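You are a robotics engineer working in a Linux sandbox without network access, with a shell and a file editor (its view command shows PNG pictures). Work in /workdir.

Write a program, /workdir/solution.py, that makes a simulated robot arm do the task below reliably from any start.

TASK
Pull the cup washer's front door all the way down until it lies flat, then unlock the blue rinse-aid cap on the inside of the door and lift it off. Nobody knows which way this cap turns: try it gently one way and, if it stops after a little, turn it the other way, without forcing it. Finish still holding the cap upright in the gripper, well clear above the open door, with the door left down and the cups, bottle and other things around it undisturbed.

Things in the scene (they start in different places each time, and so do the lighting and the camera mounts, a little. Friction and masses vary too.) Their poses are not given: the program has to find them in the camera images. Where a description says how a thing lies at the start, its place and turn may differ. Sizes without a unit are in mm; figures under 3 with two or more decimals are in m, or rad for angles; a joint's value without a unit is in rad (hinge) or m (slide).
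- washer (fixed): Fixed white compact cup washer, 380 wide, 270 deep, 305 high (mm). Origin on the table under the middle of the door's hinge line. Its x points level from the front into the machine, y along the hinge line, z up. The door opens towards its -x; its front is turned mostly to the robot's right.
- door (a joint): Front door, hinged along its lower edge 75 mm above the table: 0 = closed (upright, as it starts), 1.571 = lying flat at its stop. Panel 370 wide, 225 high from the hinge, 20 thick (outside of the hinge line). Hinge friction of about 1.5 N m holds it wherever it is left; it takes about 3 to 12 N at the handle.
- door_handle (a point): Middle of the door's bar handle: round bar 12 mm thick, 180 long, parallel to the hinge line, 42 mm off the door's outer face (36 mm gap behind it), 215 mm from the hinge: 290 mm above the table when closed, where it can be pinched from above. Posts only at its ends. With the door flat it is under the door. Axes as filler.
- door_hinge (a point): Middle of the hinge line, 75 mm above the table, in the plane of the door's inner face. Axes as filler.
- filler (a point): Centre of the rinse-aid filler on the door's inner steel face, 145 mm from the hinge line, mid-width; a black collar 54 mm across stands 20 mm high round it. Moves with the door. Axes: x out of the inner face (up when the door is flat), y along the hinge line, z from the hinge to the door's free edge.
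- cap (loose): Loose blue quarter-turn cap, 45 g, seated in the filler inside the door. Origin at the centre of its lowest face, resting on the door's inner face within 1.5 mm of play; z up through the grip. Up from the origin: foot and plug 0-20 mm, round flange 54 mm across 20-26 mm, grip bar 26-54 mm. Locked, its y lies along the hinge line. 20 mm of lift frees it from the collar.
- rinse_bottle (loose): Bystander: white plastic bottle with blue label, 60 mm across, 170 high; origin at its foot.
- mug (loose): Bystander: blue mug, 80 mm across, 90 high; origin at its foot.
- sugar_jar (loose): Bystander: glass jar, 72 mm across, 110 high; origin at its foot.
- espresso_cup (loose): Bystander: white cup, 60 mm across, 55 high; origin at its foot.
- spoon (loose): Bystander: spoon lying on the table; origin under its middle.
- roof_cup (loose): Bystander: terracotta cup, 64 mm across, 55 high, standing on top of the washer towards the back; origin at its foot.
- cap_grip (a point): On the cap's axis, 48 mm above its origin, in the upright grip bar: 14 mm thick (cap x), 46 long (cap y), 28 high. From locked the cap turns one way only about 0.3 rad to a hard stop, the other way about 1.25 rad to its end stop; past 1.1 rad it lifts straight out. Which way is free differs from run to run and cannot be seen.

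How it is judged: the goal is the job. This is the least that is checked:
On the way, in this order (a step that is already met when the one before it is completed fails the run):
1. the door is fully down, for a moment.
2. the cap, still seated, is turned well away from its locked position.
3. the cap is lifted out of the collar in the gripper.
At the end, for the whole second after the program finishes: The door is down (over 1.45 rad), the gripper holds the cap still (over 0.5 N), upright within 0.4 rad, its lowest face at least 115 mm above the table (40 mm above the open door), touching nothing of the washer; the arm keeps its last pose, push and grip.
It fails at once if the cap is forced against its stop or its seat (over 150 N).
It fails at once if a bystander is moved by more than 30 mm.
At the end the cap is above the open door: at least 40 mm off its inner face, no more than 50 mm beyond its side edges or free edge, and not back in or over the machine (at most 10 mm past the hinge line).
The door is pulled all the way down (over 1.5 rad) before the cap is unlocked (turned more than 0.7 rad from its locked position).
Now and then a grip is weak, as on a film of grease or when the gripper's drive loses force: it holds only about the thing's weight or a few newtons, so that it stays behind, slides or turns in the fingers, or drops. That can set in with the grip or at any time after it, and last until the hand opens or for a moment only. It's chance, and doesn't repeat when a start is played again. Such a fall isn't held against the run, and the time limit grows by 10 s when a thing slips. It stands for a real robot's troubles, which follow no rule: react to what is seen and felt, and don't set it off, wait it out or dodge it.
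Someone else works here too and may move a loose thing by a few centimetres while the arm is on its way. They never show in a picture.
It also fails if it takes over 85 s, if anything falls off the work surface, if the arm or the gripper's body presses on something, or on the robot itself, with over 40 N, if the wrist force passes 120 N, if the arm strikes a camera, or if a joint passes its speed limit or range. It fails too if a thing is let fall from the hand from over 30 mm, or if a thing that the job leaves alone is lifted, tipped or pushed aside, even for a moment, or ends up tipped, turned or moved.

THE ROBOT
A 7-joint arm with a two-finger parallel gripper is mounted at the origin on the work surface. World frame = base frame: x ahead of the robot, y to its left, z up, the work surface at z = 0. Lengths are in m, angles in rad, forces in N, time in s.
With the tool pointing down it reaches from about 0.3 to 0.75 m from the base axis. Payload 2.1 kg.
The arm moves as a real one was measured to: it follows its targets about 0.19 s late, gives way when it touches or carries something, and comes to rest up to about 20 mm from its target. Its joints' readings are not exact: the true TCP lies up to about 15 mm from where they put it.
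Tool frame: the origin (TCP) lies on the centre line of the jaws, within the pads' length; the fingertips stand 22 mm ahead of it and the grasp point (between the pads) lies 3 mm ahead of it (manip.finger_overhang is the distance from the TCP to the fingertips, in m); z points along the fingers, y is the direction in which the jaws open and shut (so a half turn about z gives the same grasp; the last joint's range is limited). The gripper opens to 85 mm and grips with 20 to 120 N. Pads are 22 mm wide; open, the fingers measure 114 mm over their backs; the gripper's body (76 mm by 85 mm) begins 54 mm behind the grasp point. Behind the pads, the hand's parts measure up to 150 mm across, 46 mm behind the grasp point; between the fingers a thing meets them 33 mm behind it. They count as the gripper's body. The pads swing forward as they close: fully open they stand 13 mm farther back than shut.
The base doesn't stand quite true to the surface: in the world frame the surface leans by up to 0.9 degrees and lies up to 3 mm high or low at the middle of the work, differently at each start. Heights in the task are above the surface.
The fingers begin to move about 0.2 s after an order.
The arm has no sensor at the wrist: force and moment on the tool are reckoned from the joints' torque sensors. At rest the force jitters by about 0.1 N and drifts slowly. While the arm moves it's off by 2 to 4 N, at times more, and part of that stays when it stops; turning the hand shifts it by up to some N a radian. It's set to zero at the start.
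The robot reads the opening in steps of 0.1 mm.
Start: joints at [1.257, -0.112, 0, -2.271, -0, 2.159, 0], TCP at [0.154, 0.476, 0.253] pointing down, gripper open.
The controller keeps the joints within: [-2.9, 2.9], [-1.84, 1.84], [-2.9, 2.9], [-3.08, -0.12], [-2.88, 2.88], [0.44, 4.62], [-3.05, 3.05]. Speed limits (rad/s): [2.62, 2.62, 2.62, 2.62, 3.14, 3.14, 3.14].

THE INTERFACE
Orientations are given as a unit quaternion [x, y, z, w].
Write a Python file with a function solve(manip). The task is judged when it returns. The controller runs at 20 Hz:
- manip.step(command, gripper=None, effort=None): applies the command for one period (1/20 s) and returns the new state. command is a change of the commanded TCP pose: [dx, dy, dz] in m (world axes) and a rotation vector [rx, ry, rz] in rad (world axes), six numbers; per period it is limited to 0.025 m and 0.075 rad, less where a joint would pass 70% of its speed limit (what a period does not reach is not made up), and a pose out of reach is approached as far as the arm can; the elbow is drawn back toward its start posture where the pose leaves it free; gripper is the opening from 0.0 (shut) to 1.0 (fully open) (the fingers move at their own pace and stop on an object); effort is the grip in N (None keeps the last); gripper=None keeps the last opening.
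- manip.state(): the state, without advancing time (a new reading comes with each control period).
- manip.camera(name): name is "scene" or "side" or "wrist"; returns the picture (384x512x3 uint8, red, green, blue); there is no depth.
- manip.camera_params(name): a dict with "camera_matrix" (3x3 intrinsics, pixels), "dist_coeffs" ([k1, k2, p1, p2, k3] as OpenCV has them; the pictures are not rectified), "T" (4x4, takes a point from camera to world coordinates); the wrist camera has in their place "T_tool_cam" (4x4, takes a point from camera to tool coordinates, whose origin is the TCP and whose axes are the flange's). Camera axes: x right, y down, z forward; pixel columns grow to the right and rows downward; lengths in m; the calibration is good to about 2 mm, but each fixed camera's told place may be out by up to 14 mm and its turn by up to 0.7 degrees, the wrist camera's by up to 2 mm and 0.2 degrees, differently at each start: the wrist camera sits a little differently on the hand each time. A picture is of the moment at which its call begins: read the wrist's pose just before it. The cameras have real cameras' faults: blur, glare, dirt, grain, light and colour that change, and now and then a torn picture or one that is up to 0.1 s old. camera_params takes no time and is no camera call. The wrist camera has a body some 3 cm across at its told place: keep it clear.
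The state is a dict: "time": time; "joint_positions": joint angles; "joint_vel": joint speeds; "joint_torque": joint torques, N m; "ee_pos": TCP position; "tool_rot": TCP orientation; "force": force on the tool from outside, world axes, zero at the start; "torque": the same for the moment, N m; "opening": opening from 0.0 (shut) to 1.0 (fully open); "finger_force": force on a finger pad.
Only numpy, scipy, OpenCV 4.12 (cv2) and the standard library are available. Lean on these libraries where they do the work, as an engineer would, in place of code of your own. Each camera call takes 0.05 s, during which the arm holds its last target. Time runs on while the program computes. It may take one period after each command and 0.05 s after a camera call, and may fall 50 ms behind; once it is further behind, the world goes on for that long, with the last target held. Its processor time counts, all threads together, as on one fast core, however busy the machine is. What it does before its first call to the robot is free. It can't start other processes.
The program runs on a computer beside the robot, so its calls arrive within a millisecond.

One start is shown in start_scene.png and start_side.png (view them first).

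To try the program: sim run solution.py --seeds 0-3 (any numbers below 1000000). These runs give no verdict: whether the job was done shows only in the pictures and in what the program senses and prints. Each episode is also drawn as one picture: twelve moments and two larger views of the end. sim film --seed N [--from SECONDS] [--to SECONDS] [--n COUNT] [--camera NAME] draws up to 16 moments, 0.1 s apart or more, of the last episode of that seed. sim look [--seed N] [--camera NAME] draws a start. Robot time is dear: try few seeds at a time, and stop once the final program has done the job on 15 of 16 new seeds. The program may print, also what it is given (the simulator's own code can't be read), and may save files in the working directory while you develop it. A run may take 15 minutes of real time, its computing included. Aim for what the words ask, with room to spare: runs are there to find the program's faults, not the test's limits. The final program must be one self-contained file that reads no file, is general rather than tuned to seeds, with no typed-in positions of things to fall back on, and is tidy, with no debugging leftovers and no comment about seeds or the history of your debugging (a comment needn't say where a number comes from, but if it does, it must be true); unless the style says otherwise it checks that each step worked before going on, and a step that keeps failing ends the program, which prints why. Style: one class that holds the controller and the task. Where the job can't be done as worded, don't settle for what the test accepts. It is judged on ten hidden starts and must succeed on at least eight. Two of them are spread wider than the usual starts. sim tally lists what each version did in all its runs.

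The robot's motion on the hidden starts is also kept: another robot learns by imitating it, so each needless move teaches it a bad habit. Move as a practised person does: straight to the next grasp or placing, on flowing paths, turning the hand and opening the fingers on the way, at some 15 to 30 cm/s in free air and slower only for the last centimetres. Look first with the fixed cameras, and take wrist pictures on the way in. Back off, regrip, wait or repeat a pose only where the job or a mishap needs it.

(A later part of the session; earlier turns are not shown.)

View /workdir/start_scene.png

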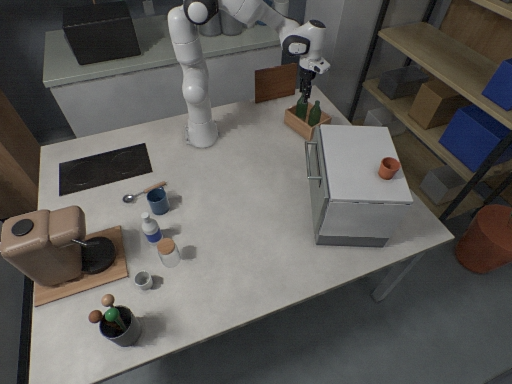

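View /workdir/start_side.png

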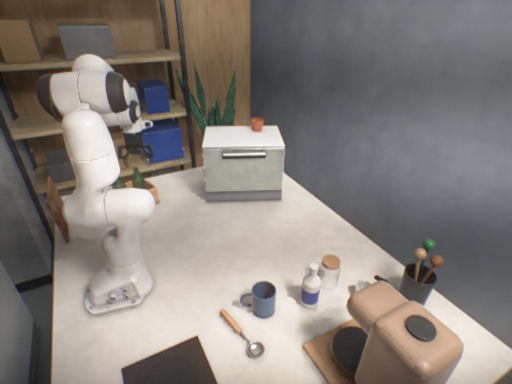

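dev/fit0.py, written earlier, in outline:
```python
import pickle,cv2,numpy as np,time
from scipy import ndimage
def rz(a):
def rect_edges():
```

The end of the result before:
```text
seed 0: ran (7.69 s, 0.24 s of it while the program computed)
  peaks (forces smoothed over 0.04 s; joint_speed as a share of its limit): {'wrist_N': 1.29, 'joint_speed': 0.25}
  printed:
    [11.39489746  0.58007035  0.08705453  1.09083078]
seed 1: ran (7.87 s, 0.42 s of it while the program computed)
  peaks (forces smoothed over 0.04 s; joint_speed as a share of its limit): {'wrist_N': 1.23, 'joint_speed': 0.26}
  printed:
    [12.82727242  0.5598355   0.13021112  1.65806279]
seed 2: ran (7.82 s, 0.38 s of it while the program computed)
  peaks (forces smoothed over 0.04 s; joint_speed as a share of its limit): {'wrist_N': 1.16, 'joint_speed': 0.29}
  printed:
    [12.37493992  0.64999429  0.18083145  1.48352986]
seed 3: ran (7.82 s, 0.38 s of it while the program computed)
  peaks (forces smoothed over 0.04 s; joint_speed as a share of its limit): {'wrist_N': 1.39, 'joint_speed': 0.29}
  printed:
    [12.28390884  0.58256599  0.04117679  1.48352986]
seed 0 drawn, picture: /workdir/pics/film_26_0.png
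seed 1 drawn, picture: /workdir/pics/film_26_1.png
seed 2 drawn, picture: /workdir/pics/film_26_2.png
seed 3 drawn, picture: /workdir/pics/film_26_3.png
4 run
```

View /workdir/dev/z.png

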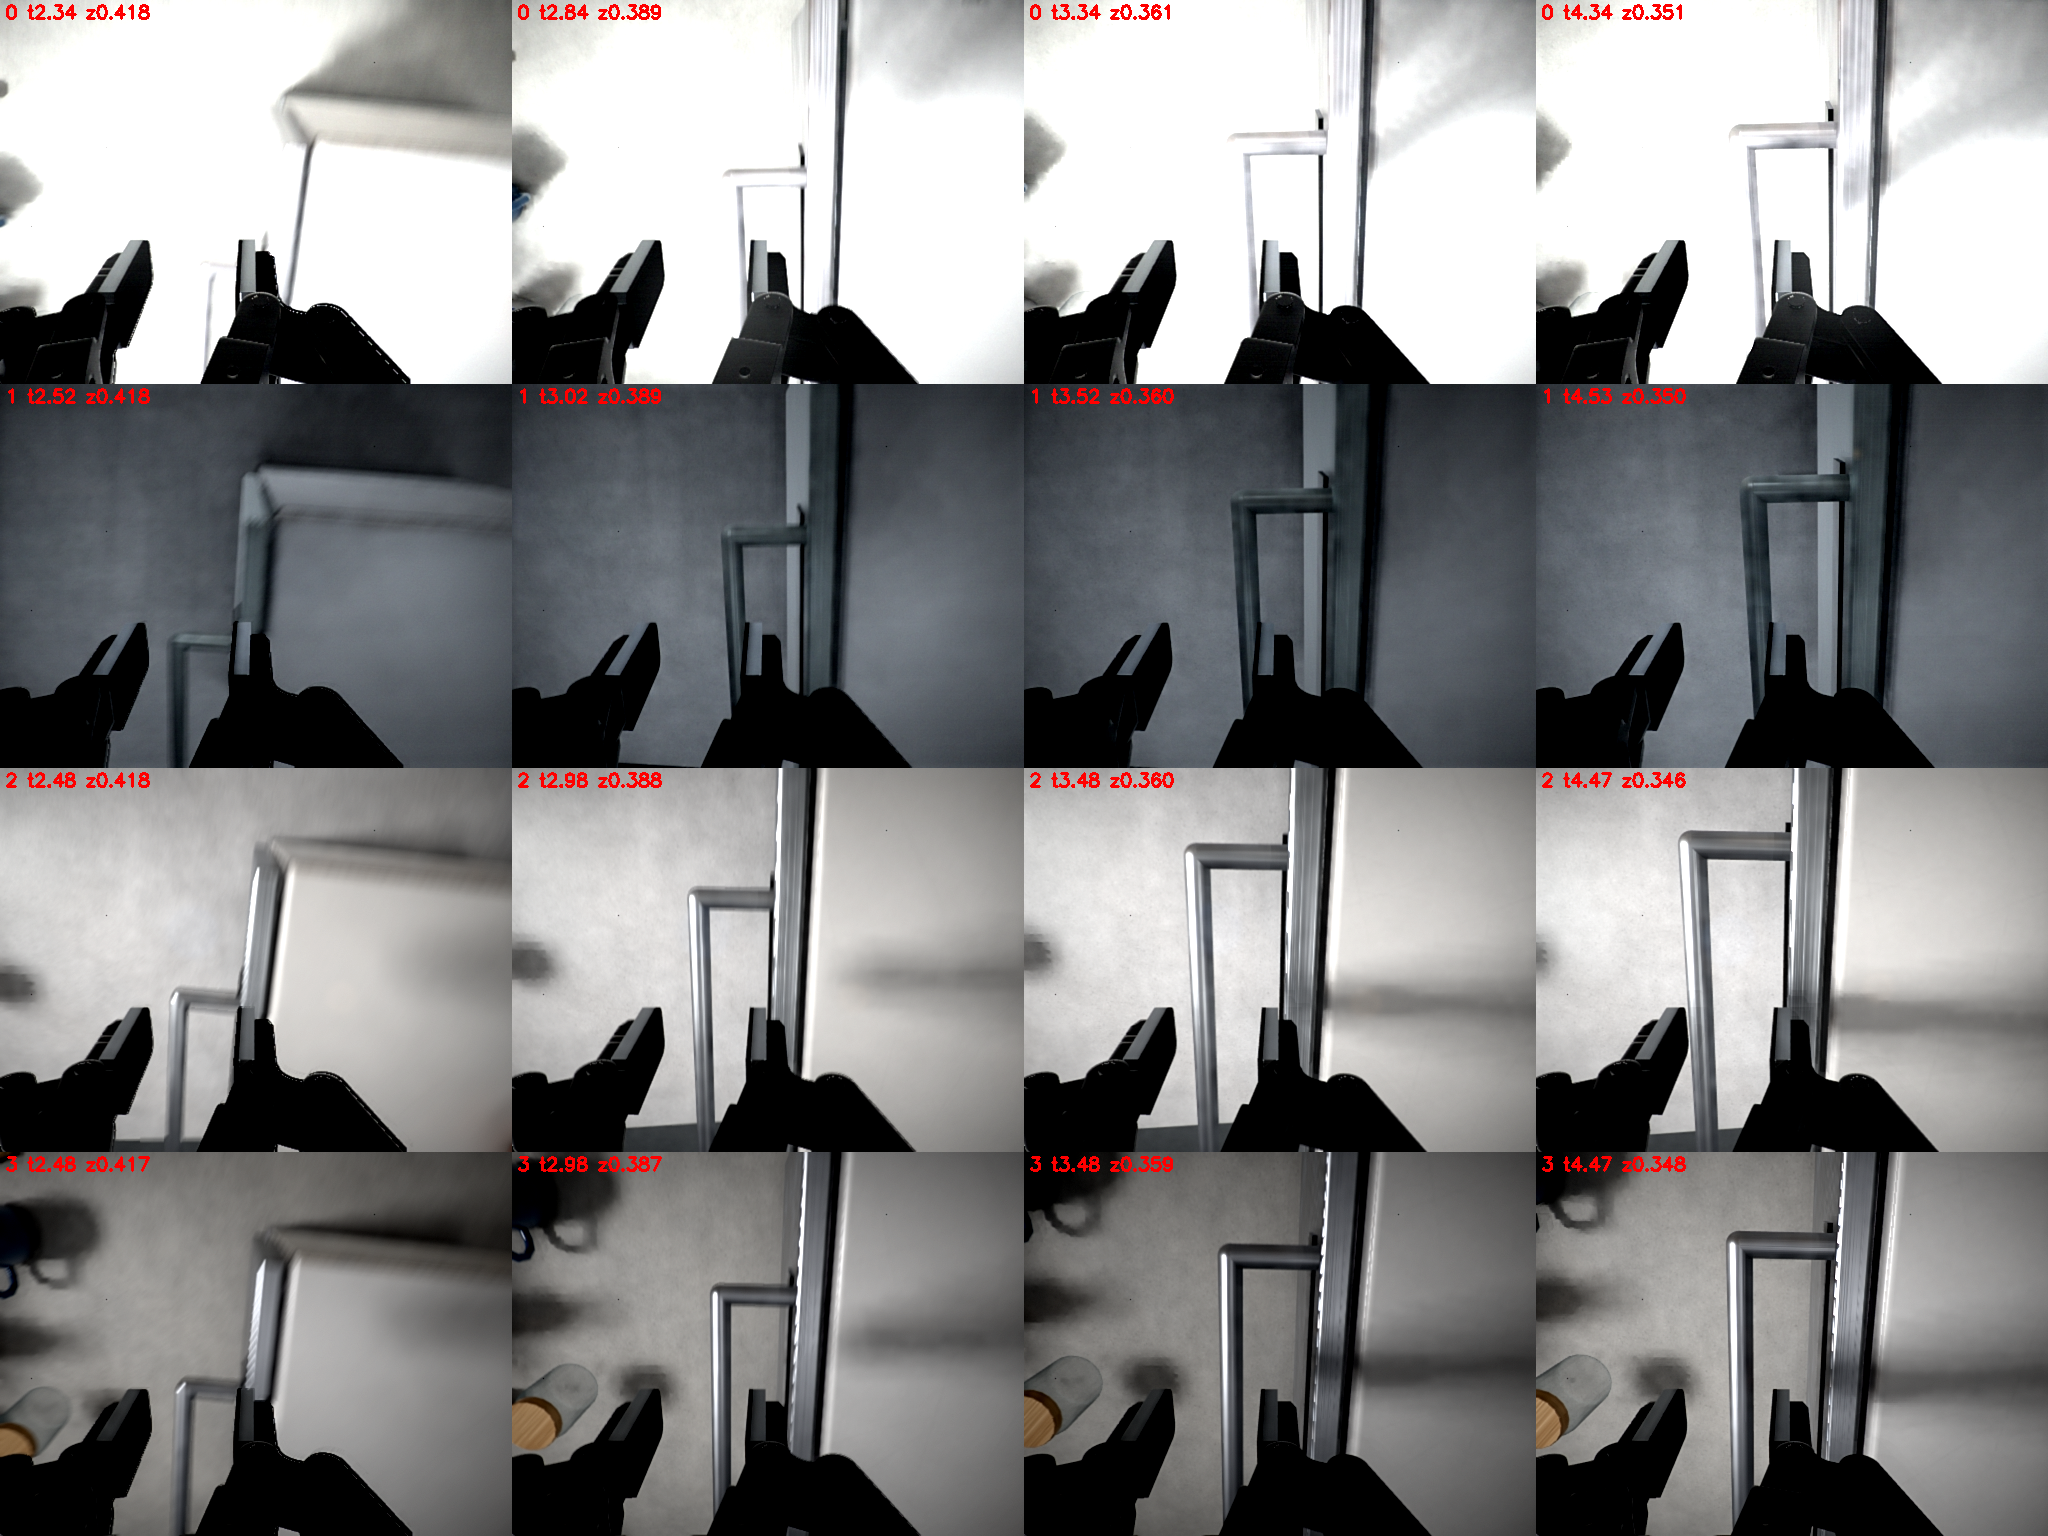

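```bash
cd /workdir; cat > dev/trk.py <<'E'
import sys,pickle,numpy as np
from scipy.spatial.transform import Rotation as Rot
np.set_printoptions(precision=1,suppress=True,linewidth=200)
L=pickle.load(open('data/r%s.pkl'%sys.argv[1],'rb'))
st=L['pics'][0][1];p=st['ee_pos'].copy();r=Rot.from_quat(st['tool_rot'])
for i,(c,g,e,s) in enumerate(L['steps']):
    p=p+c[:3];r=Rot.from_rotvec(c[3:])*r
    if i%3==0:print('%.2f'%s['time'],c[:3]*1e3,(s['ee_pos']-p)*1e3,(Rot.from_quat(s['tool_rot'])*r.inv()).as_rotvec()*1e3,s['force'],s['torque']*10,round(s['opening'],3))
print(np.round(s['joint_positions'],2))
E
python3 dev/trk.py 2; python3 dev/trk.py 0 | tail -22; python3 -c "import matplotlib"
python3 - <<'E'
import pickle,numpy as np,cv2,sys
sys.path.insert(0,'dev');from fit0 import rz
from scipy.spatial.transform import Rotation as Rot
B={0:(.58007,.08705,1.0908),1:(.5598,.1302,1.658),2:(.65,.1808,1.4835),3:(.5826,.0412,1.4835)}
rows=[]
for s,b in B.items():
    L=pickle.load(open('data/r%s.pkl'%s,'rb'));row=[]
    for n,st,im in L['pics'][3:]:
        T=np.eye(4);T[:3,:3]=Rot.from_quat(st['tool_rot']).as_matrix();T[:3,3]=st['ee_pos'];T=T@L['par']['wrist']['T_tool_cam']
        P=L['par']['wrist']['camera_matrix']@np.linalg.inv(T)[:3];R=rz(b[2]);h=.0005
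        o=np.array([b[0],b[1],0])+R@[-.11,.16,.29]
        w=cv2.warpPerspective(im,P@np.array([[*R[:,0]*h,0],[*-R[:,1]*h,0],[*o,1]]).T,(320,440),flags=cv2.INTER_LINEAR|cv2.WARP_INVERSE_MAP)
        for x in(-.062,-.02,0):w[::4,int(round((x+.11)/h))]=(255,0,0)
        w[140,::4]=(255,0,0);row.append(w)
    rows.append(np.hstack(row))
cv2.imwrite('dev/z.png',np.vstack(rows)[...,::-1])
E
```

View /workdir/dev/z.png

```text
0.53 [ 0.  -0.   0.9] [ 0.  -0.  -0.9] [-0.1  0.1  2.2] [-0.1 -0.2 -0. ] [-0.1  0.1 -0. ] 1.0
0.68 [ 0.2 -0.4  5.8] [ -0.3   0.5 -13.6] [-0.2  0.2 34.1] [ 0.   0.1 -0.2] [-0.   0.1  0. ] 1.0
0.82 [ 1.3 -1.9  9.1] [ -2.7   4.9 -35. ] [-0.1  0.3 80.6] [ 0.2 -0.5 -1.7] [ 0.6  0.6 -0.4] 0.776
0.97 [ 3.5 -4.8 10.6] [ -8.8  15.  -49.1] [ -3.4   1.6 120.1] [-0.5  0.4 -0.3] [ 0.3 -0.2 -0.1] 0.514
1.12 [ 6.6 -8.6 10.5] [-18.5  30.  -51. ] [ -3.6   2.1 151.6] [-1.1 -1.5  0.2] [ 1.4 -0.1 -1.7] 0.42
1.27 [ 10.1 -12.4   9. ] [-30.6  45.9 -44.9] [ -1.1   4.7 173.9] [-0.4  0.8 -0.6] [1.4 1.4 0.3] 0.42
1.43 [ 13.5 -15.1   6.8] [-41.8  58.5 -35.5] [  1.1   6.2 188. ] [ 0.  -0.8 -0.8] [ 2.   1.6 -0.4] 0.42
1.57 [ 16.2 -16.2   4.5] [-50.3  64.6 -25.4] [  2.3   4.2 193.9] [-1.3  0.1  1.2] [ 0.3 -0.3 -0.7] 0.42
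1.73 [ 17.7 -15.6   2.4] [-56.5  62.9 -16.3] [  6.1   1.3 191.9] [-1.  -0.8 -1.5] [ 1.8  0.4 -0.9] 0.42
1.88 [ 17.9 -13.6   0.6] [-61.   54.8  -9. ] [ 13.5  -2.8 182. ] [ 0.2 -2.1  0.3] [ 0.7 -0.4 -0.6] 0.42
2.02 [ 16.9 -10.7  -0.7] [-65.5  41.8  -2.8] [ 23.6  -7.5 161.2] [-0.3 -2.6  0.3] [ 0.  -0.5 -0.8] 0.42
2.17 [14.9 -7.7 -1.7] [-67.3  27.    2.5] [ 21.6  -8.2 134.6] [-0.4 -2.9  0.7] [-0.1 -0.5 -0.7] 0.42
2.33 [12.3 -4.9 -2.4] [-63.9  13.5   6.3] [  6.1  -6.8 104.2] [-1.8 -1.6  1.6] [-1.5 -1.2 -1.5] 0.42
2.48 [ 9.5 -2.9 -3. ] [-56.2   6.5   8.3] [ 0.2 -2.6 63.3] [-1.1 -2.1 -2.2] [ 2.1 -1.4 -1.1] 0.42
2.67 [ 6.8 -1.5 -3.5] [-38.8   1.8   5.7] [-9.4  4.2  6.7] [-1.4 -1.7  0.5] [ 0.3 -1.4 -1.2] 0.42
2.88 [ 4.5 -0.7 -3.8] [-27.5   0.1   5.3] [-14.6   8.2 -11.1] [-1.3 -1.1 -1.2] [ 1.4 -1.7 -1.1] 0.42
3.08 [ 2.7 -0.3 -3.9] [-19.4  -1.5   6. ] [-17.5   9.1 -14. ] [-0.8 -2.2 -0.2] [ 1.5 -1.4 -0.6] 0.42
3.23 [ 1.4 -0.1 -3.5] [-16.2  -1.8   8.2] [-19.9  10.3 -14.1] [-0.7 -1.7  0.6] [ 0.6 -0.9 -0.4] 0.42
3.42 [ 0.7 -0.1 -2.7] [-11.5  -1.8   5.4] [-22.2  11.3 -13.7] [ 0.6 -2.   0.3] [ 0.8 -0.3  0.6] 0.42
3.62 [ 0.2 -0.  -1.4] [-8.1 -1.4  2.4] [-22.6  11.4 -13.7] [ 0.2 -2.3  1.2] [ 0.2 -0.4  0.4] 0.42
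3.83 [0. 0. 0.] [-6.  -0.8 -1. ] [-20.5  11.7 -13.1] [-1.1 -1.4  1.5] [-0.2 -1.  -0.8] 0.42
3.98 [0. 0. 0.] [-5.5 -0.4 -2. ] [-18.   12.2 -12.5] [-1.1 -1.5  2. ] [-0.3 -0.7 -0.5] 0.42
4.12 [0. 0. 0.] [-5.4  0.  -2.6] [-14.8  12.9 -11.7] [-0.6 -2.   2.1] [-0.5 -0.5 -0.3] 0.42
4.28 [0. 0. 0.] [-5.3  0.6 -3. ] [-11.4  13.7 -10.9] [-0.5 -1.8  2.2] [-0.6 -0.3 -0.2] 0.42
4.42 [0. 0. 0.] [-5.2  1.  -3.4] [ -8.2  14.4 -10. ] [ 0.1 -1.6  2.7] [-1.1 -0.1  0.4] 0.42
4.62 [0.  0.5 0. ] [-5.1  0.6 -3.9] [-4.4 15.4 -9.1] [ 0.5 -1.1  2.6] [-1.6 -0.2  0.4] 0.42
4.78 [0.  0.5 0. ] [-5.2 -0.  -4.2] [-2.  16.  -7.6] [ 1.3 -1.3  2.1] [-1.  -0.   0.8] 0.42
4.92 [0.  0.5 0. ] [-5.4  0.3 -4.5] [ 0.8 16.7 -4.6] [ 0.8 -1.5  2.1] [-0.8  0.   0.8] 0.42
5.08 [0.  0.5 0. ] [-5.7  0.7 -4.8] [ 3.5 17.3 -1.5] [ 0.6 -1.1  1.5] [-0.5 -0.2  0.6] 0.42
5.22 [0.  0.5 0. ] [-5.9  0.9 -5. ] [ 5.6 17.9  1.6] [ 0.1 -1.6  1.3] [-0.2 -0.4  0.4] 0.42
5.38 [0.  0.5 0. ] [-6.1  0.7 -5.1] [ 6.5 18.   4.8] [-0.5 -1.1  1.4] [-0.5 -0.6 -0.3] 0.42
5.53 [0.  0.5 0. ] [-6.2  0.5 -5. ] [ 6.9 17.8  8. ] [-1.1 -1.2  1.1] [-0.4 -0.8 -0.6] 0.42
5.67 [ 0.  -0.5  0. ] [-6.3  3.2 -4.9] [ 7.  17.6  9.4] [-1.  -1.2  1.5] [-0.4 -0.7 -0.5] 0.42
5.83 [ 0.  -0.5  0. ] [-6.1  4.4 -4.9] [ 6.7 17.6  9.7] [-1.  -1.4  1.9] [-0.8 -0.7 -0.6] 0.42
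5.97 [ 0.  -0.5  0. ] [-5.8  4.2 -5.1] [ 6.5 17.8  8.1] [-1.4 -0.8  1.7] [-0.9 -1.  -1.1] 0.42
6.12 [ 0.  -0.5  0. ] [-5.4  3.9 -5.2] [ 6.4 18.   6.4] [-1.1 -0.3  1.3] [-1.  -0.9 -0.9] 0.42
6.28 [ 0.  -0.5  0. ] [-5.2  4.  -5.3] [ 6.3 18.2  5.2] [-0.4 -0.7  0.8] [-0.3 -0.7 -0.3] 0.42
6.42 [ 0.  -0.5  0. ] [-4.9  4.3 -5.4] [ 6.1 18.3  4.1] [-0.3 -1.   0.7] [-0.2 -0.7 -0.2] 0.42
[ 0.3  0.2 -0.1 -1.6  0.   1.8  0.3]
3.09 [ 1.3 -0.7 -3.5] [-14.7   2.5   8.4] [-21.4  10.1 -11.7] [ 4.  -4.6 -1. ] [-7.9 -7.2 -2.6] 0.42
3.29 [ 0.6 -0.3 -2.7] [-9.9 -0.1  6.7] [-22.1  11.9 -12.8] [ 2.7 -5.4  0. ] [-8.8 -5.6 -2.5] 0.42
3.49 [ 0.2 -0.1 -1.4] [-6.1 -0.5  4.7] [-24.1  12.4 -12.6] [ 0.9 -4.7  0.2] [-7.5 -2.4 -1.6] 0.42
3.69 [0. 0. 0.] [-3.8 -0.6  1.2] [-25.7  13.4 -12.4] [ 1.5 -4.9 -1.1] [-8.1 -2.9 -1.8] 0.42
3.84 [0. 0. 0.] [-3.4 -0.7  0. ] [-26.   13.9 -12.5] [ 1.5 -5.3 -1.1] [-8.8 -3.3 -1.9] 0.42
3.99 [0. 0. 0.] [-3.3 -0.7  0.2] [-25.8  13.4 -12.5] [ 1.6 -4.9 -0.8] [-8.5 -3.1 -1.9] 0.42
4.14 [0. 0. 0.] [-3.4 -0.7  0.4] [-25.5  13.2 -12.5] [ 1.4 -5.  -0.9] [-8.1 -3.3 -1.8] 0.42
4.29 [0. 0. 0.] [-3.4 -0.6  0.6] [-25.4  12.9 -12.4] [ 1.7 -4.8 -1. ] [-8.1 -3.6 -2. ] 0.42
4.49 [0.  0.5 0. ] [-3.4 -1.6  0.8] [-25.2  12.6 -12.5] [ 1.7 -4.9 -1.3] [-8.4 -3.5 -2. ] 0.42
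4.64 [0.  0.5 0. ] [-3.5 -2.5  0.8] [-24.9  12.6 -12.1] [ 1.6 -5.4 -1. ] [-9.  -2.8 -1.9] 0.42
4.79 [0.  0.5 0. ] [-3.6 -2.6  0.8] [-24.6  12.7 -10.5] [ 1.5 -5.3 -1.2] [-8.8 -2.9 -1.9] 0.42
4.94 [0.  0.5 0. ] [-3.7 -2.5  0.6] [-24.5  12.9  -8.4] [ 1.7 -5.1 -1.4] [-8.7 -3.1 -2. ] 0.42
5.09 [0.  0.5 0. ] [-3.8 -2.5  0.5] [-24.3  13.   -6.7] [ 1.8 -5.5 -1.3] [-9.4 -3.4 -2. ] 0.42
5.24 [0.  0.5 0. ] [-3.9 -2.6  0.4] [-24.1  13.1  -5. ] [ 1.4 -5.9 -0.9] [-9.9 -3.1 -2.1] 0.42
5.39 [0.  0.5 0. ] [-4.  -2.7  0.3] [-23.8  13.1  -3.3] [ 1.7 -5.6 -0.9] [-9.4 -3.7 -2.2] 0.42
5.54 [ 0.  -0.5  0. ] [-4.   0.   0.2] [-23.8  13.1  -1.8] [ 2.  -6.2 -1.3] [-10.4  -3.9  -2.3] 0.42
5.69 [ 0.  -0.5  0. ] [-4.   1.1  0.2] [-24.1  13.   -2.8] [ 1.8 -6.3 -1.2] [-10.7  -3.7  -2.3] 0.42
5.84 [ 0.  -0.5  0. ] [-3.8  0.9  0.2] [-24.4  13.   -6.2] [ 2.5 -5.4 -1.1] [-8.9 -4.5 -2.2] 0.42
5.99 [ 0.  -0.5  0. ] [-3.7  0.8  0.3] [-24.6  12.9  -9.4] [ 2.6 -5.1 -1.2] [-9.  -5.  -2.3] 0.42
6.14 [ 0.  -0.5  0. ] [-3.6  0.9  0.3] [-24.9  12.9 -11.6] [ 2.6 -4.9 -1.5] [-8.3 -4.8 -2.2] 0.42
6.29 [ 0.  -0.5  0. ] [-3.5  1.   0.4] [-24.9  12.9 -12.3] [ 2.9 -5.  -1.7] [-8.2 -5.4 -2.3] 0.42
[ 0.2 -0.1 -0.1 -2.  -0.   1.9  0.6]
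Traceback (most recent call last):
  File "<string>", line 1, in <module>
    import matplotlib
ModuleNotFoundError: No module named 'matplotlib'
```

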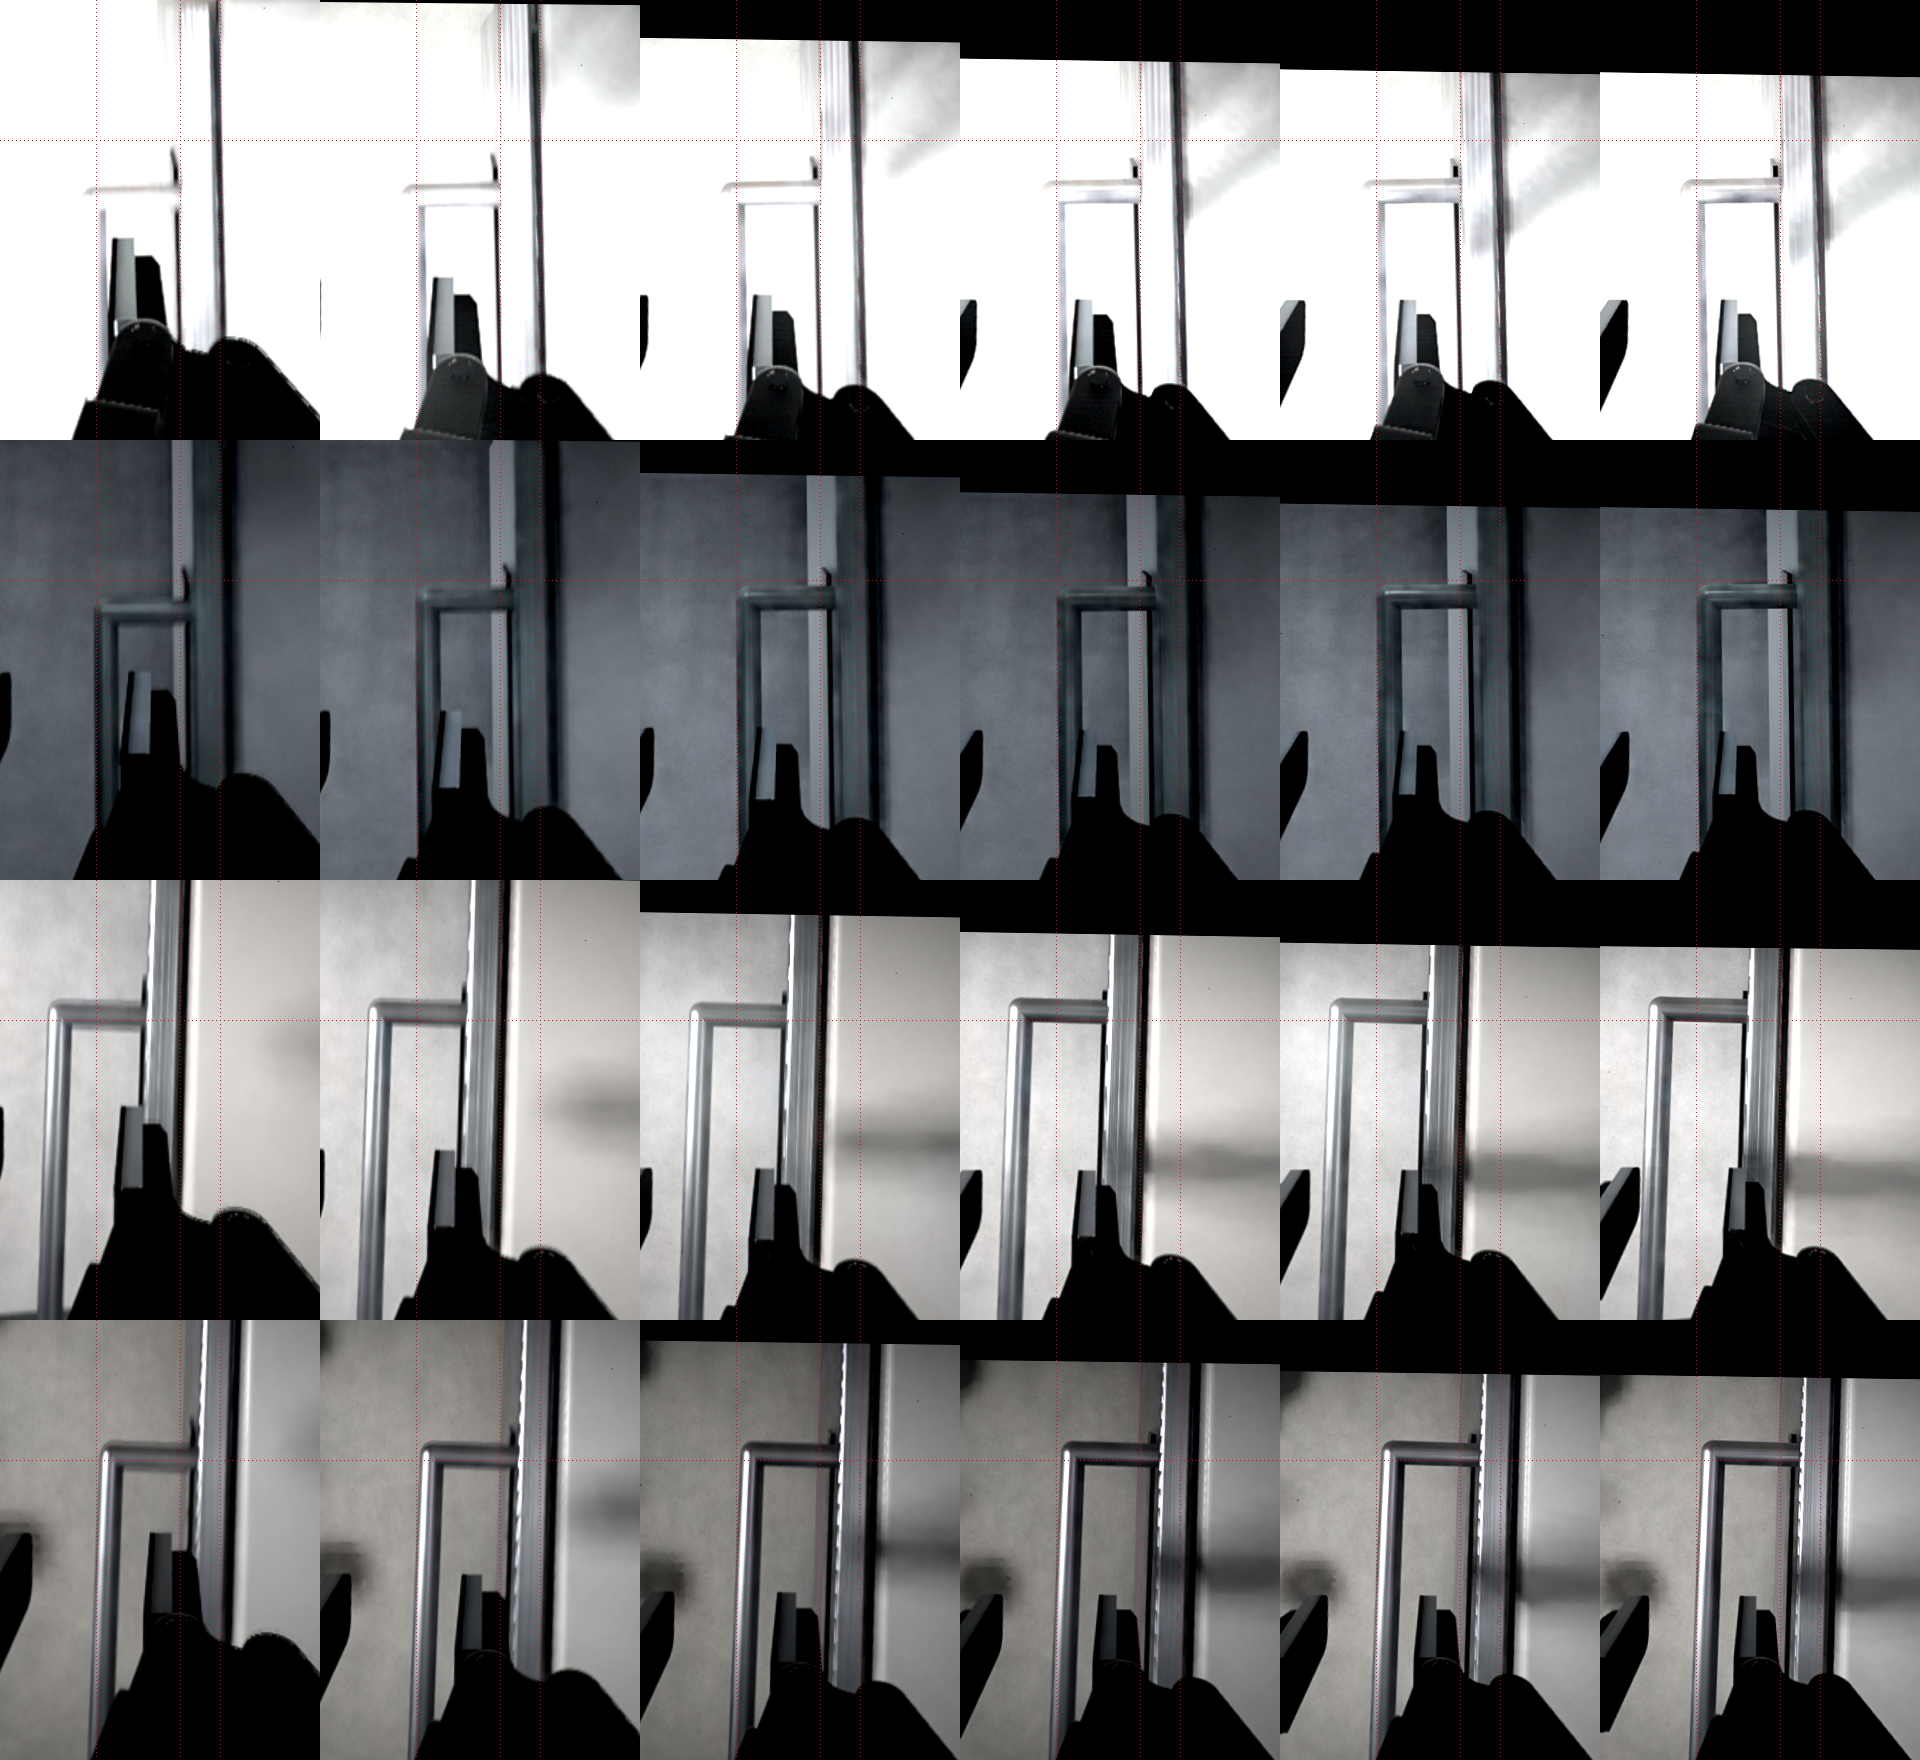

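```bash
cd /workdir; cat > solution.py <<'E'
"""Open the cup washer's door, unlock the rinse-aid cap and lift it off."""
from collections import namedtuple

import cv2
import numpy as np
from scipy.interpolate import BSpline
from scipy.spatial.transform import Rotation

DT = 0.05
ARM_LAG = 0.19
STROKE = 0.085

# The washer, in its own frame. Door points are (off the inner face, along the hinge, from the hinge).
HINGE_Z = 0.075
ROOF_Z = 0.305
DOOR_FLAT = np.pi / 2
HANDLE = np.array([-0.062, 0.0, 0.215])
FILLER = np.array([0.0, 0.0, 0.145])
PRESS_SPOT = np.array([0.0, -0.065, 0.197])
RELEASE_ANGLE = 0.95

# Level edges of the shut washer: two ends, and the outward normal of the face that must be in view.
BODY_EDGES = [((x, -.19, ROOF_Z), (x, .19, ROOF_Z), (0, 0, 1)) for x in (0, .27)] + [
    ((-.02, -.185, HINGE_Z), (-.02, .185, HINGE_Z), (-1, 0, 0)),
    ((.005, -.185, 0), (.005, .185, 0), (-1, 0, 0))] + [
    edge for s in (-1, 1) for edge in (
        ((0, s * .19, ROOF_Z), (.27, s * .19, ROOF_Z), (0, 0, 1)),
        ((0, s * .19, .06), (.27, s * .19, .06), (0, s, 0)),
        ((.005, s * .185, 0), (.265, s * .185, 0), (0, s, 0)))]

# Edges round the handle, seen from above: two ends, and the sign of the brightness step (0: either).
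BAR_EDGES = [((-.068, .084, .29), (-.068, -.02, .29), 0), ((-.056, .08, .29), (-.056, -.02, .29), 0),
             ((-.02, .13, .30), (-.02, -.02, .30), 0),
             ((-.004, .13, .30), (-.004, -.02, .30), -1), ((.001, .13, .30), (.001, -.02, .30), 1)]
POST_EDGES = [((-.062, .096, .29), (-.026, .096, .29), 0), ((-.054, .084, .29), (-.026, .084, .29), 0)]
FINGER_ROW = 232  # the fingers show below this row of the wrist picture

# Fingers down, jaws across the hinge line, wrist camera on the washer's +y side.
HAND_DOWN = Rotation.from_matrix([[0, -1, 0], [-1, 0, 0], [0, 0, -1]])
UP = np.array([0.0, 0.0, 1.0])

View = namedtuple("View", "rgb shade project eye")


class Failure(Exception):
    """A step of the task cannot be completed."""


def about_z(angle):
    return Rotation.from_rotvec([0, 0, angle])


def ease(u):
    u = np.clip(u, 0, 1)
    return u * u * (3 - 2 * u)


def on_door(point, angle):
    """A door point in the washer's frame."""
    return Rotation.from_rotvec([0, -angle, 0]).apply(point) + HINGE_Z * UP


def grid(*spans):
    """All combinations of offsets, from one (reach, step) for each axis."""
    axes = [np.arange(-reach, reach + step / 2, step) for reach, step in spans]
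    return np.stack(np.meshgrid(*axes, indexing="ij"), -1).reshape(-1, len(axes))


def pixels(view, points, poses):
    """Pixels of a thing's points for each of its poses (x, y, z, yaw)."""
    turns = Rotation.from_rotvec(poses[:, 3:4] * UP).as_matrix()
    frames = view.project[:, :3] @ turns
    origins = poses[:, :3] @ view.project[:, :3].T + view.project[:, 3]
    rays = frames.astype("f4") @ np.asarray(points, "f4").T + origins.astype("f4")[:, :, None]
    return rays[:, 0] / rays[:, 2], rays[:, 1] / rays[:, 2]


def edge_score(view, edges, poses, last_row=383, count=20):
    """How well straight edges match the picture, for each pose: 0 (not at all) to 1."""
    total = 0
    for start, end, sign in edges:
        u, v = pixels(view, np.linspace(start, end, count), poses)
        du, dv = u[:, -1:] - u[:, :1], v[:, -1:] - v[:, :1]
        length = np.hypot(du, dv)
        nu, nv = dv / length, -du / length
        step = (cv2.remap(view.shade, u + nu, v + nv, cv2.INTER_LINEAR)
                - cv2.remap(view.shade, u - nu, v - nv, cv2.INTER_LINEAR))
        seen = (u > 2) & (u < 509) & (v > 2) & (v < last_row)
        mean = (step / (np.abs(step) + 0.15) * seen).sum(1) / np.maximum(seen.sum(1), count / 2)
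        total = total + (mean * sign if sign else np.abs(mean))
    return total / len(edges)


def search_washer(views):
    """Slide the washer's level edges over the whole reach of the arm; returns pose and score."""
    step, size = 0.005, 224
    centre = np.array([0.55, 0.3, 0.0])
    best = (None, -1.0)
    for yaw in np.radians(np.arange(35, 130, 3.0)):
        turn = about_z(yaw).as_matrix()
        corner = centre - turn @ [size * step / 2, size * step / 2, 0]
        total = 0
        for view in views:
            eye = turn.T @ (view.eye - centre)
            planes, score = {}, 0
            for start, end, normal in BODY_EDGES:
                if np.dot(normal, eye - start) < 0:
                    continue
                z = start[2]
                if z not in planes:
                    plane = np.vstack([np.c_[turn[:, :2] * step, corner + z * UP], [0, 0, 1]])
                    planes[z] = cv2.warpPerspective(
                        view.shade, view.project @ plane, (size, size),
                        flags=cv2.INTER_LINEAR | cv2.WARP_INVERSE_MAP, borderMode=cv2.BORDER_REPLICATE)
                span = np.rint(np.subtract(end, start)[:2] / step).astype(int)
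                slope = cv2.Sobel(planes[z], cv2.CV_32F, int(span[0] == 0), int(span[1] == 0), ksize=1)
                line = np.abs(cv2.blur(slope / (np.abs(slope) + 0.06), tuple(span | 1)))
                middle = np.rint(np.add(start, end)[:2] / 2 / step).astype(int)
                score = score + np.roll(cv2.dilate(line, np.ones((3, 3))), -middle, (1, 0))
            # Each camera may place the washer a little differently.
            total = total + cv2.dilate(score, np.ones((7, 7))) + 0.1 * score
        total[:40] = total[-40:] = total[:, :5] = total[:, -55:] = 0
        _, peak, _, (i, j) = cv2.minMaxLoc(total)
        if peak > best[1]:
            best = (np.r_[corner + turn @ [i * step, j * step, 0], yaw], peak)
    return best


def refine(score, pose, offsets):
    """The best of the poses that lie at the given offsets, taken in the pose's own frame."""
    poses = pose + np.c_[about_z(pose[3]).apply(offsets[:, :3]), offsets[:, 3]]
    scores = score(poses)
    return poses[scores.argmax()], scores.max()


def fit_handle(view, pose):
    """The washer's pose from one wrist picture of the handle; returns pose and score."""
    def match(edges):
        return lambda poses: edge_score(view, edges, poses, FINGER_ROW)

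    pose, _ = refine(match(BAR_EDGES), pose, grid((.036, .001), (0, 1), (0, 1), (.07, .01)))
    pose, _ = refine(match(POST_EDGES), pose, grid((0, 1), (.036, .0005), (0, 1), (0, 1)))
    pose, _ = refine(match(BAR_EDGES), pose, grid((.003, .0003), (0, 1), (.018, .003), (.008, .004)))
    pose, _ = refine(match(POST_EDGES), pose, grid((0, 1), (.012, .0005), (0, 1), (0, 1)))
    return pose, match(BAR_EDGES + POST_EDGES)(pose[None])[0]


class CapRemover:
    """The arm's controller and the task."""

    def __init__(self, manip):
        self.manip = manip
        self.state = manip.state()
        self.target = (self.position, self.rotation)  # where the hand should be
        self.command = self.target  # what the arm has been told
        self.trim = np.zeros(6)  # command minus target: makes up for sag and friction
        self.lagged = [self.target, self.target]  # the target as the arm's lag passes it on
        self.clock = self.state["time"]
        self.opening, self.effort = 1.0, 40.0
        self.washer = None  # x, y, z, yaw
        self.door = 0.0

    # ---- sensing

    @property
    def position(self):
        return np.array(self.state["ee_pos"])

    @property
    def rotation(self):
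        return Rotation.from_quat(self.state["tool_rot"])

    @property
    def force(self):
        return np.array(self.state["force"])

    @property
    def width(self):
        return self.state["opening"] * STROKE

    def look(self, name):
        params = self.manip.camera_params(name)
        self.state = self.manip.state()
        rgb = self.manip.camera(name)
        if name == "wrist":
            tool = np.vstack([np.c_[self.rotation.as_matrix(), self.position], [0, 0, 0, 1]])
            frame = tool @ params["T_tool_cam"]
        else:
            frame = np.array(params["T"])
        if np.abs(params["dist_coeffs"]).max() > 1e-3:
            rgb = cv2.undistort(rgb, params["camera_matrix"], params["dist_coeffs"])
        grey = cv2.GaussianBlur(cv2.cvtColor(rgb, cv2.COLOR_RGB2GRAY).astype("f4"), (0, 0), 0.7)
        return View(rgb, np.log(grey + 10), params["camera_matrix"] @ np.linalg.inv(frame)[:3], frame[:3, 3])

    def world(self, point):
        return self.washer[:3] + about_z(self.washer[3]).apply(point)

    def local(self, point):
        return about_z(-self.washer[3]).apply(point - self.washer[:3])

    def hand(self, tilt=0.0):
        """The hand's orientation, leaning with the door by `tilt`."""
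        return about_z(self.washer[3]) * Rotation.from_rotvec([0, -tilt, 0]) * HAND_DOWN

    # ---- motion

    def step(self, position, rotation, free=True):
        """One period toward a pose. In free air the trim learns the arm's standing error."""
        self.target = (position, rotation)
        command = (position + self.trim[:3], Rotation.from_rotvec(self.trim[3:]) * rotation)
        shift = command[0] - self.command[0]
        turn = (command[1] * self.command[1].inv()).as_rotvec()
        shift *= min(1, 0.024 / max(np.linalg.norm(shift), 1e-9))
        turn *= min(1, 0.072 / max(np.linalg.norm(turn), 1e-9))
        self.command = (self.command[0] + shift, Rotation.from_rotvec(turn) * self.command[1])
        self.state = self.manip.step(np.r_[shift, turn], gripper=self.opening, effort=self.effort)

        periods = max(1, round((self.state["time"] - self.clock) / DT))
        self.clock = self.state["time"]
        for _ in range(periods):
            source = self.target
            for i, (p, r) in enumerate(self.lagged):
                share = DT / (ARM_LAG / 2 + DT / 2)
                source = self.lagged[i] = (p + share * (source[0] - p),
                                           Rotation.from_rotvec(share * (source[1] * r.inv()).as_rotvec()) * r)
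        if free:
            gain = 0.12 / (1 + (np.linalg.norm(shift) / 0.007) ** 2)
            error = np.r_[source[0] - self.position, (source[1] * self.rotation.inv()).as_rotvec()]
            limit = np.repeat([0.035, 0.08], 3)
            self.trim = np.clip(self.trim + gain * error, -limit, limit)

    def path(self, points, rotation, speed, last_speed=None, turn_by=0.8):
        """Poses, one per period, along a smooth curve that starts at the target and is drawn by `points`."""
        start, first = self.target
        points = np.vstack([start, points])
        degree = min(3, len(points) - 1)
        knots = np.r_[[0] * degree, np.linspace(0, 1, len(points) - degree + 1), [1] * degree]
        curve = BSpline(knots, points, degree)(np.linspace(0, 1, 200))
        arc = np.r_[0, np.cumsum(np.linalg.norm(np.diff(curve, axis=0), axis=1) + 1e-7)]
        left = arc[-1] - arc
        pace = np.minimum(speed, np.sqrt(1e-4 + 2 * np.minimum(0.7 * arc, 0.4 * left)))
        if last_speed:
            pace = np.minimum(pace, last_speed + 1.5 * left)
        times = np.r_[0, np.cumsum(np.diff(arc) * 2 / (pace[1:] + pace[:-1]))]
        turn = (rotation * first.inv()).as_rotvec()
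        count = int(np.ceil(max(times[-1], 1.3 * np.linalg.norm(turn) / turn_by) / DT))
        for u in np.arange(1, count + 1) / count:
            yield (np.array([np.interp(u * times[-1], times, axis) for axis in curve.T]),
                   Rotation.from_rotvec(turn * ease(u / turn_by)) * first)

    def hold(self, seconds, free=False):
        for _ in range(round(seconds / DT)):
            self.step(*self.target, free=free)

    def grip(self, effort):
        """Close the fingers until they stop; returns the width held."""
        self.opening, self.effort = 0.0, effort
        self.hold(0.25, free=True)
        for _ in range(25):
            before = self.width
            self.hold(DT)
            if abs(self.width - before) < 3e-4 and (self.state["finger_force"] > 3 or self.width < 0.002):
                break
        return self.width

    # ---- the task

    def find_washer(self):
        for _ in range(3):
            self.washer, score = search_washer([self.look("scene"), self.look("side")])
            print("washer", self.washer.round(3), score)
            if score > 8.5:
                return
        raise Failure("the washer is not found in the fixed cameras' pictures")

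    def reach_handle(self):
        """Fly to the handle and lower the fingers round it, correcting the aim with wrist pictures."""
        bar = on_door(HANDLE, 0)
        planned, fits = self.washer.copy(), []
        points = [self.target[0] + 0.17 * UP] + [self.world(bar + offset) for offset in (
            (0.02, 0.24, 0.16), (0, 0.05, 0.13), (0, 0.0, 0.09), (0, 0, 0))]
        shift = np.zeros(4)
        self.opening = 0.035 / STROKE
        wait = 0
        for position, rotation in self.path(points, self.hand(), 0.3, last_speed=0.03, turn_by=0.5):
            shift += 0.3 * (self.washer - planned - shift)
            self.step(position + shift[:3], about_z(shift[3]) * rotation)
            offset = self.local(self.position) - bar
            wait -= 1
            if abs(offset[1]) < 0.06 and offset[2] > 0.05 and wait <= 0:
                wait = 3
                pose, score = fit_handle(self.look("wrist"), planned)
                print("handle", offset.round(3), (pose - planned).round(4), score.round(2))
                if score > 0.3:
                    fits.append(pose)
                    self.washer = np.median(fits[-3:], axis=0)

    def pull_door(self):
        print("grip", self.grip(40), self.local(self.position), self.force)
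        count = 40
        for i in range(1, count + 1):
            angle = RELEASE_ANGLE * ease(i / count)
            self.step(self.world(on_door(HANDLE, angle)), self.hand(0.85 * angle), free=False)
        self.opening = 0.03 / STROKE
        self.hold(0.4)
        x, _, z = self.local(self.position) - HINGE_Z * UP
        self.door = np.arctan2(-x, z) - np.arctan2(-HANDLE[0], HANDLE[2])
        print("door", self.door)

    def press_door(self):
        tip = self.manip.finger_overhang * UP
        self.look("scene"), self.look("side")
        points = [self.world(on_door(p, self.door)) for p in (
            (-0.062, 0, 0.275), (-0.04, -0.02, 0.30), (0.04, -0.06, 0.29))]
        points.append(self.world(on_door(PRESS_SPOT + [0.025, 0, 0], self.door) + tip))
        for position, rotation in self.path(points, self.hand(), 0.2):
            self.step(position, rotation)
            if np.linalg.norm(self.local(self.position) - on_door(HANDLE, self.door)) > 0.04:
                self.opening = 0.0
        self.look("wrist")
        angle = self.door - 0.025 / PRESS_SPOT[2]
        rest = self.force
        while angle < DOOR_FLAT + 0.2 and self.force[2] - rest[2] < 22:
            angle += DT * (0.5 if angle < 1.45 else 0.15)
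            self.step(self.world(on_door(PRESS_SPOT, angle) + tip), self.hand(), free=False)
        print("pressed", angle, self.local(self.position) - tip, self.force - rest)
        self.look("wrist"), self.look("scene"), self.look("side")
        self.opening = 0.04 / STROKE
        cap = on_door(FILLER, DOOR_FLAT)
        for i, pose in enumerate(self.path([self.target[0] + 0.11 * UP, self.world(cap + 0.13 * UP), self.world(cap + 0.09 * UP)], self.hand(), 0.2)):
            self.step(*pose)
            if i % 6 == 5:
                self.look("wrist")
        self.hold(0.3)
        self.look("wrist")

    def run(self):
        self.find_washer()
        self.reach_handle()
        self.pull_door()
        self.press_door()


def solve(manip):
    try:
        CapRemover(manip).run()
    except Failure as reason:
        print("Stopped:", reason)
E
cat > dev/off.py <<'E'
import sys,pickle,numpy as np,time,cv2
sys.path.insert(0,'/workdir');import solution as S
from scipy.spatial.transform import Rotation as Rot
np.set_printoptions(precision=4,suppress=True,linewidth=200)
class F:
    def __init__(s,par,st,im):s.p,s.st,s.im=par,st,im
    def state(s):return s.st
    def camera(s,n):return s.im
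    def camera_params(s,n):return s.p[n]
def view(L,i):
    n,st,im=L['pics'][i];return S.CapRemover(F(L['par'],st,im)).look(n)
def load(s):return pickle.load(open('/workdir/data/r%s.pkl'%s,'rb'))
E
python3 - <<'E'
import sys;sys.path.insert(0,'dev');from off import *
for s in range(4):
    L=load(s);t=time.process_time();p,sc=S.search_washer([view(L,0),view(L,1)]);print(p,sc,time.process_time()-t)
    for i in range(3,9):
        v=view(L,i);t=time.process_time();q,sc=S.fit_handle(v,p);print('  ',S.about_z(-p[3]).apply((q-p)[:3])*1e3,q[3]-p[3],sc,time.process_time()-t)
E
```

```text
[0.5782 0.0868 0.     1.0821] 11.246184349060059 0.39422007800000003
   [  3.2383 -36.449  -15.    ] 0.02200000000000002 0.2636114371051787 0.016766155000000005
   [  0.59   -29.4941  -3.    ] 0.020000000000000018 0.4565030518030784 0.01567942500000008
   [  1.4762 -27.0025  -0.    ] 0.03200000000000003 0.46708617231015764 0.016820508999999984
   [  0.8299 -26.4887  -0.    ] 0.02400000000000002 0.49908425611836293 0.015516646000000023
   [  0.8179 -25.9888  -0.    ] 0.02400000000000002 0.5140465717811089 0.016968182000000054
   [  0.8199 -25.9888  -0.    ] 0.02400000000000002 0.5211160696946181 0.015964937000000123
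[0.5598 0.1302 0.     1.6581] 12.82727336883545 0.389540035
   [  6.2791 -20.5007  -9.    ] 0.02200000000000002 0.45956378323691227 0.01624273399999998
   [  6.9921 -10.0047  -3.    ] 0.02200000000000002 0.6160582235881261 0.016101856000000137
   [ 6.697  -9.4935 -3.    ] 0.014000000000000012 0.6601226719466599 0.015941714999999856
   [  6.404 -10.5    -6.   ] 0.008000000000000007 0.6359617942577594 0.017118391999999982
   [ 6.8521 -8.0045 -3.    ] 0.01200000000000001 0.6344828889562891 0.016387917999999946
   [ 6.8581 -8.5045 -3.    ] 0.01200000000000001 0.6309345309431855 0.015943746000000036
[0.6464 0.1824 0.     1.4486] 12.387471199035645 0.27352497
   [-22.712  -6.     -3.   ] -0.008000000000000007 0.624761472429548 0.009776728999999929
   [-23.   -4.5  -6. ] 0.0 0.7116968011522627 0.009558768999999856
   [-22.8  -5.   -9. ] 0.0 0.6953946788793831 0.009503952000000204
   [-22.4  -1.   -3. ] 0.0040000000000000036 0.7562846260130687 0.009478788999999654
   [-21.989   -1.4999  -3.    ] 0.0020000000000000018 0.7217033356287791 0.009639763000000023
   [-22.298  -1.003  -3.   ] 0.0020000000000000018 0.7783501729860411 0.00947978100000002
[0.5791 0.0446 0.     1.4486] 12.20026969909668 0.229642095
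   [ 0.768  -8.4999 -9.    ] -0.008000000000000007 0.5801446199417113 0.010856871000000101
   [-0.4719 -6.9918 -9.    ] -0.028000000000000025 0.7499460697174072 0.011929376000000325
   [ 1.272  -4.0029 -9.    ] -0.0020000000000000018 0.7742962171493682 0.011606373999999864
   [ 1.273  -3.5029 -9.    ] -0.0020000000000000018 0.78151612054734 0.01139523500000017
   [ 1.802 -2.5   -9.   ] 0.0040000000000000036 0.7774534674105003 0.012141710999999944
   [ 1.804 -2.5   -9.   ] 0.0040000000000000036 0.7853708033159975 0.011607945999999814
```

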